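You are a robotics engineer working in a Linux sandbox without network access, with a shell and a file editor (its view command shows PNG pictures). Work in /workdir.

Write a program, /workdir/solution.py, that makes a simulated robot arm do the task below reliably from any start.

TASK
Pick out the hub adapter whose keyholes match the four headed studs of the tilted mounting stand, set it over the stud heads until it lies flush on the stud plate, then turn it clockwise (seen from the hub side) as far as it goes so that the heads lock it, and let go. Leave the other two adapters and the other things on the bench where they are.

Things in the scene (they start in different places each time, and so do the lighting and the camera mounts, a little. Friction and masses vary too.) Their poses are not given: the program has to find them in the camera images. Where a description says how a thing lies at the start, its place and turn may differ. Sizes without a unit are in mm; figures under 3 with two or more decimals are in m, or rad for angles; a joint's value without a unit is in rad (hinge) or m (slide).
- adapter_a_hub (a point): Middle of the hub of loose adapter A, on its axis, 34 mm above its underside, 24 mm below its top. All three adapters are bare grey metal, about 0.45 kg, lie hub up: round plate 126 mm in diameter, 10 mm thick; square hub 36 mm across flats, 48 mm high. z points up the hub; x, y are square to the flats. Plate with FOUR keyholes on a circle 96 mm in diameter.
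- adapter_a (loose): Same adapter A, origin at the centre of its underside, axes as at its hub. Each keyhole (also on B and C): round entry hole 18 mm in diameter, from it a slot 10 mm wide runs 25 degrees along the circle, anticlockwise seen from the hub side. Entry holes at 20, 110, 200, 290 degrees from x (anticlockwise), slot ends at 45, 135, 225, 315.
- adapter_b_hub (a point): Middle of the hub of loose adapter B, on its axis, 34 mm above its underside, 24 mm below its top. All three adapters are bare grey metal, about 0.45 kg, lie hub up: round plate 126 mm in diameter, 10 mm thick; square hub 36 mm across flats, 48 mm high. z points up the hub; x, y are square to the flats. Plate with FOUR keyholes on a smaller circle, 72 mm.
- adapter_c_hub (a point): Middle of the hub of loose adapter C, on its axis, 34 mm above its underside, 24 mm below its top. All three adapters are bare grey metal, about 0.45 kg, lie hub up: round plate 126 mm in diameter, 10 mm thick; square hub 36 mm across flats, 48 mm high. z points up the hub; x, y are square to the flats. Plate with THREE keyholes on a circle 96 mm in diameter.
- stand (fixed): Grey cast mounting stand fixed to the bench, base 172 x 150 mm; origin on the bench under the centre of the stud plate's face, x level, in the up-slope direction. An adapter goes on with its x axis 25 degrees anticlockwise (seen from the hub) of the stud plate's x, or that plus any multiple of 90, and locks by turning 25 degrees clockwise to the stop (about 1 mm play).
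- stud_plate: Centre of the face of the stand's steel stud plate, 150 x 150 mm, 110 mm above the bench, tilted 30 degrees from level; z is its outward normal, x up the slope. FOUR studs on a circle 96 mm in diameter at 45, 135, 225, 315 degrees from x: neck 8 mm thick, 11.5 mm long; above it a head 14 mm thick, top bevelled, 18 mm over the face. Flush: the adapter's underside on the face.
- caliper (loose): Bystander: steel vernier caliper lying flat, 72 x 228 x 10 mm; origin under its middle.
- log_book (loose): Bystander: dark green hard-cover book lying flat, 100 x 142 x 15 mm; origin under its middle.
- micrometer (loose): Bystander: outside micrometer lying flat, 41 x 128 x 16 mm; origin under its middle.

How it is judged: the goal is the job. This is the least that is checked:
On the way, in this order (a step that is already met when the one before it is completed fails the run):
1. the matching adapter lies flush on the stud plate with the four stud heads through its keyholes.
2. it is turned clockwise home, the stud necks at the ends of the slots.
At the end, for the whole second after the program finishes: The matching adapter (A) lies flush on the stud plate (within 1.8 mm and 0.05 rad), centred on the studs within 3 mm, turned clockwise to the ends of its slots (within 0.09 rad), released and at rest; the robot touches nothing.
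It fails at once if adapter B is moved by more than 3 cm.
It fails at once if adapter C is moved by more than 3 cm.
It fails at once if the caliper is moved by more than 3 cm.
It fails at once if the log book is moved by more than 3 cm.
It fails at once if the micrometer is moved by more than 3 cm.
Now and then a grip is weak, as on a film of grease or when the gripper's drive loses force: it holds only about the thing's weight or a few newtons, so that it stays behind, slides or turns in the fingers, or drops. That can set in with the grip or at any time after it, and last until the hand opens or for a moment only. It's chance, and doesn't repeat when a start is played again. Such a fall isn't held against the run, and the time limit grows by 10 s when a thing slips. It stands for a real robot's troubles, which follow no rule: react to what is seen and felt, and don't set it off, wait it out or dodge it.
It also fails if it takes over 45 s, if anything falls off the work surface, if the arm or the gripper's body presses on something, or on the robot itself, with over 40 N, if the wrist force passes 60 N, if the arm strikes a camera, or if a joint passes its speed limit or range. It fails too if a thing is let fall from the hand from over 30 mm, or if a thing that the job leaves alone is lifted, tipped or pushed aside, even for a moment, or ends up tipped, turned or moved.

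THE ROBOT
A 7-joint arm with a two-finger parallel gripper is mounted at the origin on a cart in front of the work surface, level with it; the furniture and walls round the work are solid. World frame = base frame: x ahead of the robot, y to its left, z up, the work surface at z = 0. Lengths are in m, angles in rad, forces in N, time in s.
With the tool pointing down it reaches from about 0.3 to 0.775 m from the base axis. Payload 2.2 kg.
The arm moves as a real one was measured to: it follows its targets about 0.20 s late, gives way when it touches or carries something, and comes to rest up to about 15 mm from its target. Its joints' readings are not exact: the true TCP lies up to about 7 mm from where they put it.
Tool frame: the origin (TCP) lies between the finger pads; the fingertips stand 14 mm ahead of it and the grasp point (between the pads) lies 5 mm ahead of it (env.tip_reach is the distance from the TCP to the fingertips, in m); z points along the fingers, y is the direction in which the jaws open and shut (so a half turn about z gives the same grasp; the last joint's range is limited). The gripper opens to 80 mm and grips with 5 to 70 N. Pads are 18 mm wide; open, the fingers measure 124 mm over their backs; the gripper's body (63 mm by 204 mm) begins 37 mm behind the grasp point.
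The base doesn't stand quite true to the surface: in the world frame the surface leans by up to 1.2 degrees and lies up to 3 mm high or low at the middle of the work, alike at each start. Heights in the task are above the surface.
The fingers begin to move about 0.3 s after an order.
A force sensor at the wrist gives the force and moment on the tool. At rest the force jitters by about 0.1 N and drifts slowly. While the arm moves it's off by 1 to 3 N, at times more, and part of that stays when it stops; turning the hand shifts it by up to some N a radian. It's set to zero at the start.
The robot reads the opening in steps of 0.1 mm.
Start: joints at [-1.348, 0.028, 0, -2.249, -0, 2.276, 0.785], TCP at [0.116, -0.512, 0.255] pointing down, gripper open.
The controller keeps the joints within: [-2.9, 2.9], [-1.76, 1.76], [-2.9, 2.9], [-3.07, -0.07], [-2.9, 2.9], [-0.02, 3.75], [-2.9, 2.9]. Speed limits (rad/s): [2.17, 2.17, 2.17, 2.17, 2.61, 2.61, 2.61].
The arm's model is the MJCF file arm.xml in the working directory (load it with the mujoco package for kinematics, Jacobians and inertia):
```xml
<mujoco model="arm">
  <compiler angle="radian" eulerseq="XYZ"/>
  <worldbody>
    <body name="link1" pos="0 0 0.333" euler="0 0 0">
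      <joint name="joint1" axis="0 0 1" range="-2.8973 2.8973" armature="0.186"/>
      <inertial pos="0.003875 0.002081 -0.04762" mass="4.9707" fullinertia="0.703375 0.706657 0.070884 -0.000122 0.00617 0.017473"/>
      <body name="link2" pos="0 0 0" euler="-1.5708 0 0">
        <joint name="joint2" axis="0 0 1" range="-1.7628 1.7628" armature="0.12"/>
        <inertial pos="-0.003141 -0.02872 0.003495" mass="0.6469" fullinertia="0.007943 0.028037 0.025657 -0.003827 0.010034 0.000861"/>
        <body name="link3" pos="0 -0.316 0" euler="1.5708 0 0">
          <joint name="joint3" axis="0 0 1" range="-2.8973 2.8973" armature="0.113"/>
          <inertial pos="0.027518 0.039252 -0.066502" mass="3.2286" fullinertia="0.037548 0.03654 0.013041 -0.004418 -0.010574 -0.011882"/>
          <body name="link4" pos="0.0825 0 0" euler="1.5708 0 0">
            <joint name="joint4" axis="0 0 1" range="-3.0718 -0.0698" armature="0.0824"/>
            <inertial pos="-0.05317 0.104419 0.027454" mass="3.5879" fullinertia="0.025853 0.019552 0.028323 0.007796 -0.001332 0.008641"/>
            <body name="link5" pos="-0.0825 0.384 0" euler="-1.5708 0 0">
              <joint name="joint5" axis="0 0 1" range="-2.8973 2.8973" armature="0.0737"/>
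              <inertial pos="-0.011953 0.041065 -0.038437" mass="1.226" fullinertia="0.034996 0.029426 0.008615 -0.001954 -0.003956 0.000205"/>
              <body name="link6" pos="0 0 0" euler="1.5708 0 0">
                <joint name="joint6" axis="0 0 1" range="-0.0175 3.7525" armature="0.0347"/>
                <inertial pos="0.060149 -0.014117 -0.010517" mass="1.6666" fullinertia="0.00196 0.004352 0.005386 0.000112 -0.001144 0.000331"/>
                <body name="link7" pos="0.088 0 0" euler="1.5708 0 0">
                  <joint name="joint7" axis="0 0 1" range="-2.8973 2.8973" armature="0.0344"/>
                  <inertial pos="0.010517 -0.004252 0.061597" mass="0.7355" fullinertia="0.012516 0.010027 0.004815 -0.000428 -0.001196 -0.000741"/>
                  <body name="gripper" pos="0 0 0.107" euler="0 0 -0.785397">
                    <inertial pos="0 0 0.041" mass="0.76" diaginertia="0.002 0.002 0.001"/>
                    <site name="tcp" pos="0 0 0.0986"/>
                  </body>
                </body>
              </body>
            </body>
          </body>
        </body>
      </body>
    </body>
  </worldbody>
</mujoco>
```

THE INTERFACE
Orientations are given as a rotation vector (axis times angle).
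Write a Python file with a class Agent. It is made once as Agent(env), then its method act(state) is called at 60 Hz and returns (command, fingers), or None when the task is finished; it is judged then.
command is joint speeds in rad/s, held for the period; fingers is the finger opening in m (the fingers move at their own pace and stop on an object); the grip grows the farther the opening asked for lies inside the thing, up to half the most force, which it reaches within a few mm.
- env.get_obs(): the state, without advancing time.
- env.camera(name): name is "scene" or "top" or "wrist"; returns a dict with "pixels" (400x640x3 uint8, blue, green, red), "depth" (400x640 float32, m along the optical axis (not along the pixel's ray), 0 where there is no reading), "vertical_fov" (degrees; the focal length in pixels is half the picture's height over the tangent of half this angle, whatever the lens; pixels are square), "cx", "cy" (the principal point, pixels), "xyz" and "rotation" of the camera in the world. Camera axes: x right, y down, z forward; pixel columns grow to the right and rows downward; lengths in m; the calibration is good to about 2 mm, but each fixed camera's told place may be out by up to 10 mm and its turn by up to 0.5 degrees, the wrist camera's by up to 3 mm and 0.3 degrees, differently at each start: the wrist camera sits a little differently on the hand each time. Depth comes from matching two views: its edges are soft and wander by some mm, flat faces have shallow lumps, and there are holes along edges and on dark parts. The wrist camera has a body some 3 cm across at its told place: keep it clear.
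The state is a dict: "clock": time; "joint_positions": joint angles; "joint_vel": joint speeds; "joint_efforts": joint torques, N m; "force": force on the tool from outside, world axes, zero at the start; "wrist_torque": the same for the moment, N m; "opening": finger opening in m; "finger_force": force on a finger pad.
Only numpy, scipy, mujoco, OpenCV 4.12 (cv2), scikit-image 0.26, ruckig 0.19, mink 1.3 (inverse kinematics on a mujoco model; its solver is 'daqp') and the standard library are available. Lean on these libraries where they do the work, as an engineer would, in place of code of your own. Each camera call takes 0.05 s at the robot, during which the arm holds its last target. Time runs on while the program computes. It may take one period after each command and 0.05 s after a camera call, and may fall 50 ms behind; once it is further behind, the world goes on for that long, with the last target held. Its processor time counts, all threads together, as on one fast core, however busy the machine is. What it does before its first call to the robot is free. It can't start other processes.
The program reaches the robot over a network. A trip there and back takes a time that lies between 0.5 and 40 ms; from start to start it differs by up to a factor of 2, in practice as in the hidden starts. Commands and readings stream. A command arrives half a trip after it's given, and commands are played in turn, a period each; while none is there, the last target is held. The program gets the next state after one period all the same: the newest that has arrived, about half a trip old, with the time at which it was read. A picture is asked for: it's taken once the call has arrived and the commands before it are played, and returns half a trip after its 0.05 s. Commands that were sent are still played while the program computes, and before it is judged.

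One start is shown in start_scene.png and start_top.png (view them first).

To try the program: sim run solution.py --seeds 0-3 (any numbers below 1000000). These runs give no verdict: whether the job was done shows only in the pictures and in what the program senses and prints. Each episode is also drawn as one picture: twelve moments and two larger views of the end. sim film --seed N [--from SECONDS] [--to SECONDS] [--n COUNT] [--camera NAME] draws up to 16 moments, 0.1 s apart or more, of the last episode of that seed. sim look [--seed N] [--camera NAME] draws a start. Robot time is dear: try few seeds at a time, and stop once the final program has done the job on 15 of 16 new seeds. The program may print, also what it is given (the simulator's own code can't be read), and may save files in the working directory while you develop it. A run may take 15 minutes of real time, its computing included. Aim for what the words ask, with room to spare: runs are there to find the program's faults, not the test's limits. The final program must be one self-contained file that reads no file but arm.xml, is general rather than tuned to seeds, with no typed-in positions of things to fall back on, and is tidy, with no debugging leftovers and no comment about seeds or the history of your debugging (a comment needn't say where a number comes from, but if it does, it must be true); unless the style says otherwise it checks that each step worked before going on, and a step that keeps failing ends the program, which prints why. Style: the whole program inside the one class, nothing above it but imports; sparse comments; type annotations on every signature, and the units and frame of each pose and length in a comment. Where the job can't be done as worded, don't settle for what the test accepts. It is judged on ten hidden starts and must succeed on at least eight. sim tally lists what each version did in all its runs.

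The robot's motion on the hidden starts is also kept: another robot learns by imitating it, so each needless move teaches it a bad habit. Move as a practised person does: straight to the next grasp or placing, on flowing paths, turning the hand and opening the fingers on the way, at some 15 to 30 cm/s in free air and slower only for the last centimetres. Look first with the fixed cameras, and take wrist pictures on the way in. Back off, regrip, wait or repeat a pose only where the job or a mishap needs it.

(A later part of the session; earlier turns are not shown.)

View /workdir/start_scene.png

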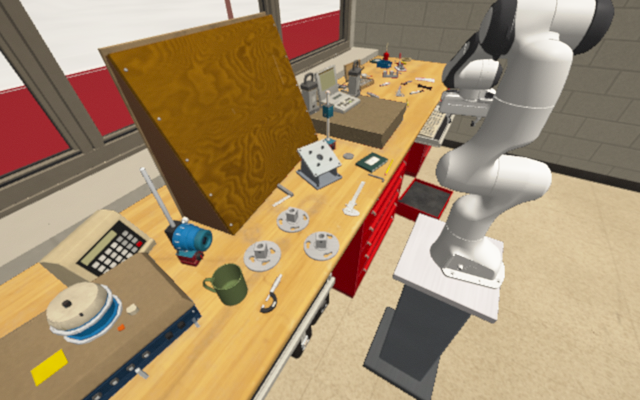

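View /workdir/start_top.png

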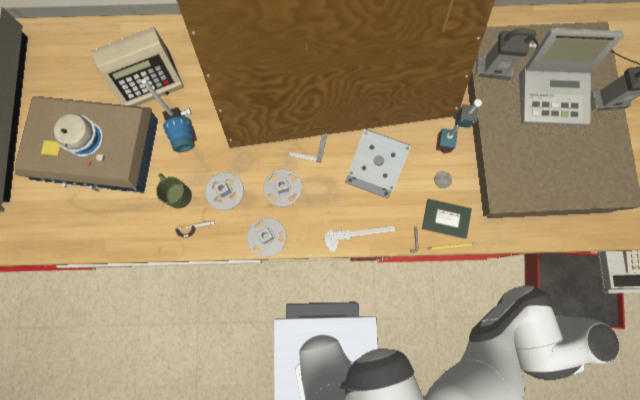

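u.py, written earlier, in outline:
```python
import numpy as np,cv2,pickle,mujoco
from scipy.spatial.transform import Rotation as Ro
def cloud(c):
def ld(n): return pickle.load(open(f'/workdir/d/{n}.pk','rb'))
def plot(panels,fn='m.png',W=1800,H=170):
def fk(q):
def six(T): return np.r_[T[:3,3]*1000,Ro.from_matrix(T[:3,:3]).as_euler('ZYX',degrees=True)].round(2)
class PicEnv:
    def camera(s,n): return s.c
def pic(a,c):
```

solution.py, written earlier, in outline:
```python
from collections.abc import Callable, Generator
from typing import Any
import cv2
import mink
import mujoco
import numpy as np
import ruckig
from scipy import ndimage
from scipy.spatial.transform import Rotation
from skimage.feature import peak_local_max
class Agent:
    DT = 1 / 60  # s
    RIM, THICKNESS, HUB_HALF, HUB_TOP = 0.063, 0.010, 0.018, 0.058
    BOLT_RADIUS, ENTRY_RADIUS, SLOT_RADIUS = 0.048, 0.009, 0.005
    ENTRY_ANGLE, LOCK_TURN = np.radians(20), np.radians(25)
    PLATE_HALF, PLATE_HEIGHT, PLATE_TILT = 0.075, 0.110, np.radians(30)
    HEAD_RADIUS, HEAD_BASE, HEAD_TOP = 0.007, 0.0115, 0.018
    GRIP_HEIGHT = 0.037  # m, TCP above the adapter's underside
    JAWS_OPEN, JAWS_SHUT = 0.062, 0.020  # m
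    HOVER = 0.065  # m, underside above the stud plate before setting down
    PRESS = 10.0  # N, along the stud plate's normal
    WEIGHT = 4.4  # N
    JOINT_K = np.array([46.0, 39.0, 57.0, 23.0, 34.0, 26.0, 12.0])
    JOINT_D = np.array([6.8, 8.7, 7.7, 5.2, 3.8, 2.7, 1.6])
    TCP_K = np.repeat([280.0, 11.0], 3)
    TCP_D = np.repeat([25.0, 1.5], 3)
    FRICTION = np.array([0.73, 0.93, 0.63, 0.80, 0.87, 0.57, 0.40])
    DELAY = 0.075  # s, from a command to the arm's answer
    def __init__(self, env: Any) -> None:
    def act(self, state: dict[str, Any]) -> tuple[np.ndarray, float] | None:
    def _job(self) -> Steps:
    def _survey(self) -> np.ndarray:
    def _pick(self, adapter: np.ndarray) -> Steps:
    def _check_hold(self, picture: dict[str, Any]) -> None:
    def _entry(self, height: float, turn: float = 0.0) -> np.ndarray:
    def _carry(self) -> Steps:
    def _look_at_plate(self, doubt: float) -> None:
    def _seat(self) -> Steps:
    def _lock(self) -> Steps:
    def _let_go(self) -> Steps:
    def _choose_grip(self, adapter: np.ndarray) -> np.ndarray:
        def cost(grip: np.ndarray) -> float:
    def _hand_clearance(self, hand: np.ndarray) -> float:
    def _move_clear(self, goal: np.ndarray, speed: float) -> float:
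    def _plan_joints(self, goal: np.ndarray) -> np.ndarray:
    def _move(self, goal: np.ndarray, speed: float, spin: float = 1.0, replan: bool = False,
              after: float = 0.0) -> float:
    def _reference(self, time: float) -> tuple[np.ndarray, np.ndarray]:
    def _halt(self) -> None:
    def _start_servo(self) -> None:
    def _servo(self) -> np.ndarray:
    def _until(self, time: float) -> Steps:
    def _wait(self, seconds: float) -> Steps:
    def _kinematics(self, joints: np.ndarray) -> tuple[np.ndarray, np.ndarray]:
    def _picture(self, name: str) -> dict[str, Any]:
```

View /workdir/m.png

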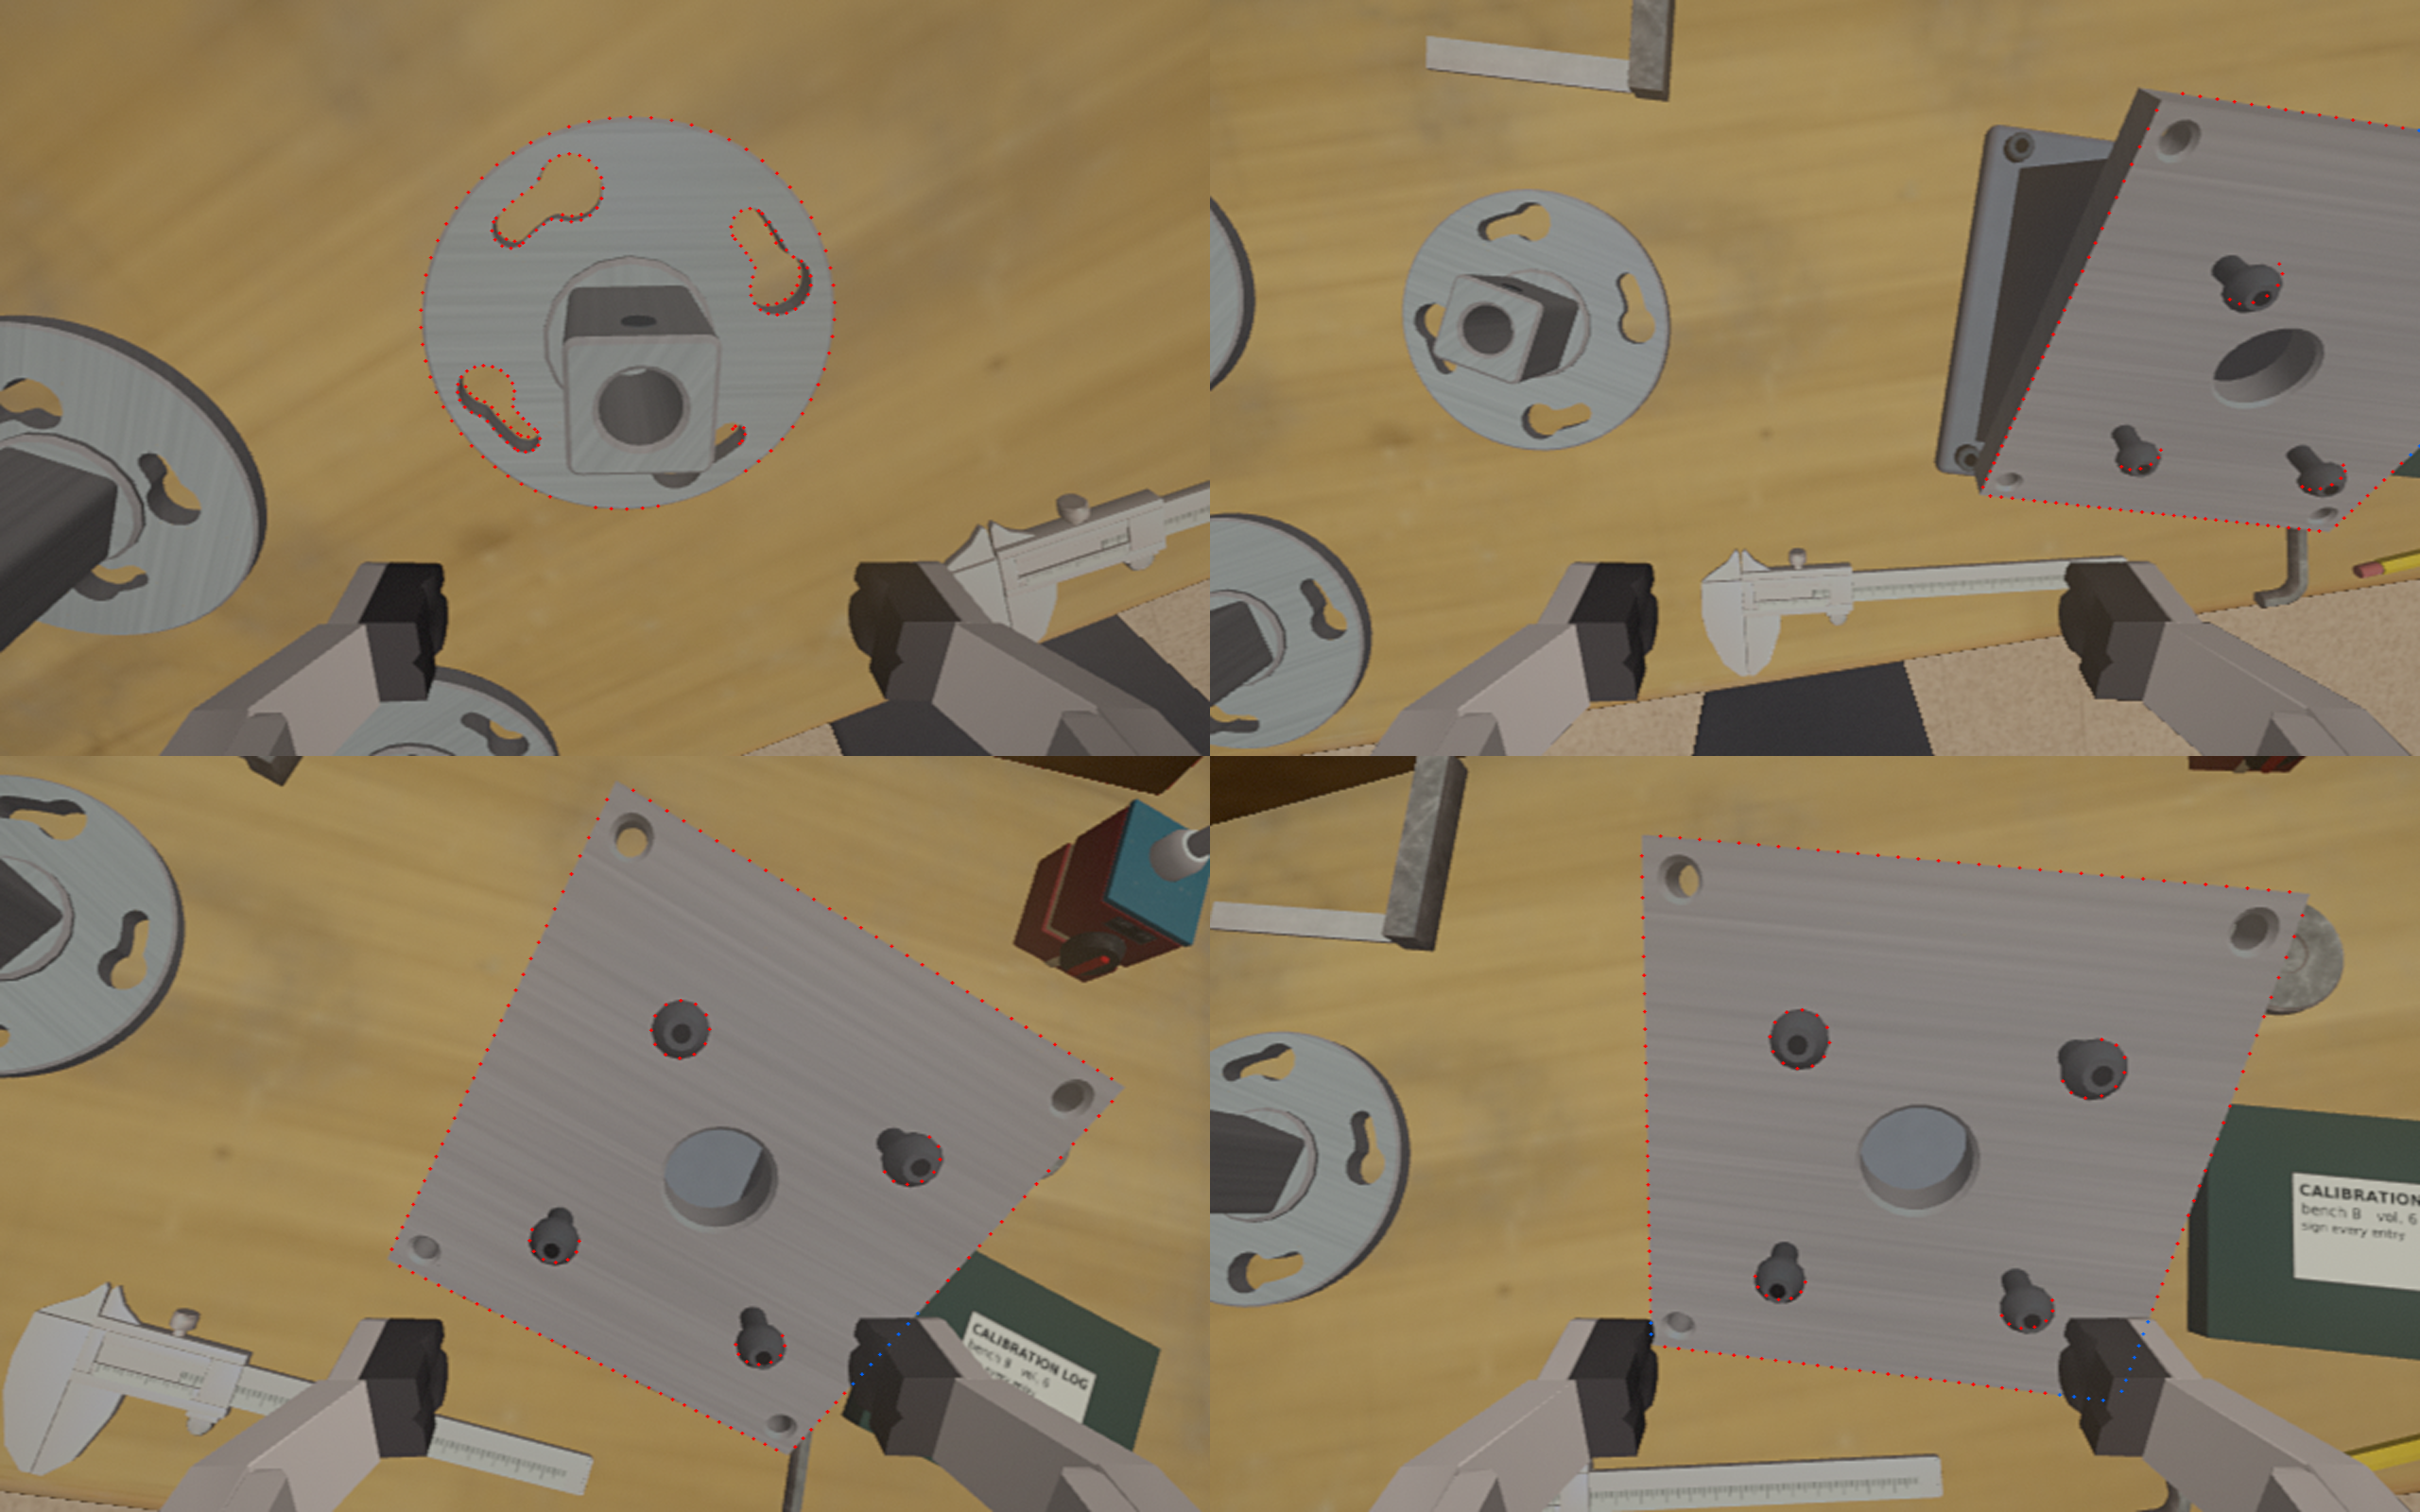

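```bash
cd /workdir; cat > t2.py <<'E'
from u import *
import sys,time
from solution import Agent
class A(Agent):
    def _picture(s,n):
        s.pause=3
        T=np.eye(4);T[:3,3]=[.081,-.012,-.078];return dict(pose=s.hand@T)
    def _survey(s):
        s.plate=s.S.copy();s.obstacles=np.ones((5,3))*3;s.bench=np.zeros(3);return s.A0
    def _cloud(s,*a): return 0
    def _find_adapter(s,*a): return s.A0@s._pose(.012,-.01)
    def _fit(s,p,e,g,*a,**k): return g,1
    def _check_hold(s,p): return True
def run(ad,st,lat,fs=1,show=False):
    m=mujoco.MjModel.from_xml_path('arm.xml');m.opt.timestep=1/600;m.dof_frictionloss[:]=Agent.FRICTION*fs;m.dof_solimp[:,:2]=.9999;m.dof_solref[:,0]=.004;d=mujoco.MjData(m)
    d.qpos[:]=[-1.348,.028,0,-2.249,0,2.276,.785];a=A(None);a.A0=a._pose(ad[0],ad[1],0,ad[2]);a.S=a._pose(st[0],st[1],.11,np.radians(st[2]));a.S[:3,:3]=a.S[:3,:3]@Ro.from_euler('y',-30,degrees=True).as_matrix()
    tg=d.qpos.copy();buf=[tg.copy()]*(35+lat*10);L=[];a.pause=0;J=np.zeros((6,7));cpu=[]
    def adv(u):
        for k in range(10):
            tg[:]+=u/600;buf.append(tg.copy());x=buf.pop(0);mujoco.mj_step1(m,d);mujoco.mj_jacSite(m,d,J[:3],J[3:],0)
            d.qfrc_applied[:]=d.qfrc_bias+(np.diag(a.JOINT_K)+J.T*a.TCP_K@J)@(x-d.qpos)-(np.diag(a.JOINT_D)+J.T*a.TCP_D@J)@d.qvel-[.19,-.26,.1,.5,0,.13,0]-J.T@a.wrench;mujoco.mj_step2(m,d)
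    while 1:
        t=time.time();r=a.act(dict(clock=d.time,joint_positions=d.qpos.copy(),joint_vel=d.qvel.copy(),force=np.zeros(3),wrist_torque=np.zeros(3),finger_force=35*(a.jaws<.03),opening=max(a.jaws,.036)));cpu.append(time.time()-t)
        if r is None: break
        ref=a._reference(d.time)[0];e=np.linalg.inv(ref)@a.hand
        L.append(np.r_[d.time,e[:3,3]*1e3,np.degrees(Ro.from_matrix(e[:3,:3]).as_rotvec()),d.qpos,d.qvel,r[0],np.linalg.norm(J[:3]@d.qvel),a.hand[:3,3]])
        for k in range(a.pause): adv(0*tg)
        a.pause=0;adv(r[0])
    L=np.array(L);k=L[:,0]>L[-1,0]-4.6
    print(ad,st,lat,'T',L[-1,0].round(1),'err',abs(L[k,1:7]).max(0).round(1),'q',L[-60,7:14].round(2),'v',abs(L[:,14:21]).max(0).round(1),'cpu',np.round([np.median(cpu),max(cpu)],3))
    if show: t=L[:,0];plot([('pos err',t,np.clip(L[:,1:4],-8,8)),('rot err',t,L[:,4:7]),('q',t,L[:,7:14]),('qd',t,L[:,14:21]),('cmd',t,L[:,21:28]),('speed',t,L[:,28]),('xyz',t,L[:,29:])])
if __name__=='__main__':
  run((.55,.09,.5),(.5,-.19,-14),0,show=True)
  run((.55,.09,.5),(.5,-.19,-14),3)
  run((.55,.09,.5),(.5,-.19,-14),3,.7)
  for st in((.48,-.07,-55),(.48,-.07,-5),(.48,-.25,-55),(.63,-.25,-55),(.63,-.07,-10),(.55,-.15,-35),(.45,-.2,-25),(.5,-.1,-25)): run((.42,.3,.2),st,1)
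E
OMP_NUM_THREADS=1 python t2.py
```

View /workdir/m.png

```text
(0.55, 0.09, 0.5) (0.5, -0.19, -14) 0 T 12.3 err [11.  15.5  6.   0.6  1.5  2.6] q [-0.63  0.26  0.2  -2.58 -0.23  3.36  0.9 ] v [1.8 0.8 1.8 0.7 1.9 0.8 1.9] cpu [0.001 0.01 ]
(0.55, 0.09, 0.5) (0.5, -0.19, -14) 3 T 12.3 err [11.6 14.1  9.8  0.9  1.5  3.1] q [-0.65  0.28  0.22 -2.57 -0.2   3.37  0.86] v [1.8 0.8 1.8 0.8 1.8 0.9 1.8] cpu [0.001 0.009]
(0.55, 0.09, 0.5) (0.5, -0.19, -14) 3 T 12.3 err [14.  17.4  8.6  1.1  1.8  3. ] q [-0.66  0.27  0.23 -2.57 -0.2   3.36  0.87] v [1.8 0.8 1.8 0.8 1.8 0.9 1.9] cpu [0.    0.005]
(0.42, 0.3, 0.2) (0.48, -0.07, -55) 1 T 12.6 err [6.6 3.7 6.5 0.6 1.6 0.9] q [ 0.61  0.18 -0.75 -2.53 -1.14  2.85  2.81] v [1.7 1.4 1.9 0.9 1.9 1.3 1.7] cpu [0.    0.005]
(0.42, 0.3, 0.2) (0.48, -0.07, -5) 1 T 12.7 err [32.3 39.6 15.5  1.7  3.3  3.8] q [ 2.15 -0.31 -2.14 -2.65  0.91  3.48 -0.08] v [1.9 1.4 1.9 0.9 1.9 1.3 1.7] cpu [0.    0.005]
(0.42, 0.3, 0.2) (0.48, -0.25, -55) 1 T 13.2 err [3.4 2.3 6.1 0.5 0.5 0.7] q [-0.16  0.27 -0.39 -2.37 -1.29  3.02  2.57] v [1.7 1.4 1.9 0.9 1.9 1.3 1.7] cpu [0.    0.005]
(0.42, 0.3, 0.2) (0.63, -0.25, -55) 1 T 13.3 err [5.3 2.8 6.3 0.3 0.6 0.9] q [ 0.12  0.59 -0.5  -2.   -0.29  2.93  1.86] v [1.7 1.4 1.9 0.9 1.9 1.3 1.7] cpu [0.    0.005]
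(0.42, 0.3, 0.2) (0.63, -0.07, -10) 1 T 12.8 err [4.3 1.8 6.4 0.2 0.6 0.9] q [-0.02  0.44 -0.09 -2.24  0.06  3.21  0.91] v [1.7 1.4 1.9 0.9 1.9 1.3 1.7] cpu [0.    0.006]
(0.42, 0.3, 0.2) (0.55, -0.15, -35) 1 T 12.9 err [3.7 1.5 6.3 0.3 0.6 0.9] q [ 0.29  0.37 -0.64 -2.38 -0.78  3.2   2.02] v [1.7 1.4 1.9 0.9 1.9 1.3 1.7] cpu [0.    0.005]
(0.42, 0.3, 0.2) (0.45, -0.2, -25) 1 T 13.1 err [2.4 1.7 6.5 0.3 0.6 1. ] q [-0.46  0.19  0.06 -2.71  0.11  3.43  0.8 ] v [1.7 1.4 1.9 0.9 1.9 1.3 1.7] cpu [0.    0.007]
(0.42, 0.3, 0.2) (0.5, -0.1, -25) 1 T 12.7 err [3.2 1.3 6.5 0.4 0.5 0.9] q [-0.38  0.22  0.02 -2.4  -1.74  3.1   2.69] v [1.7 1.4 1.9 0.9 1.9 1.3 1.7] cpu [0.    0.005]
```

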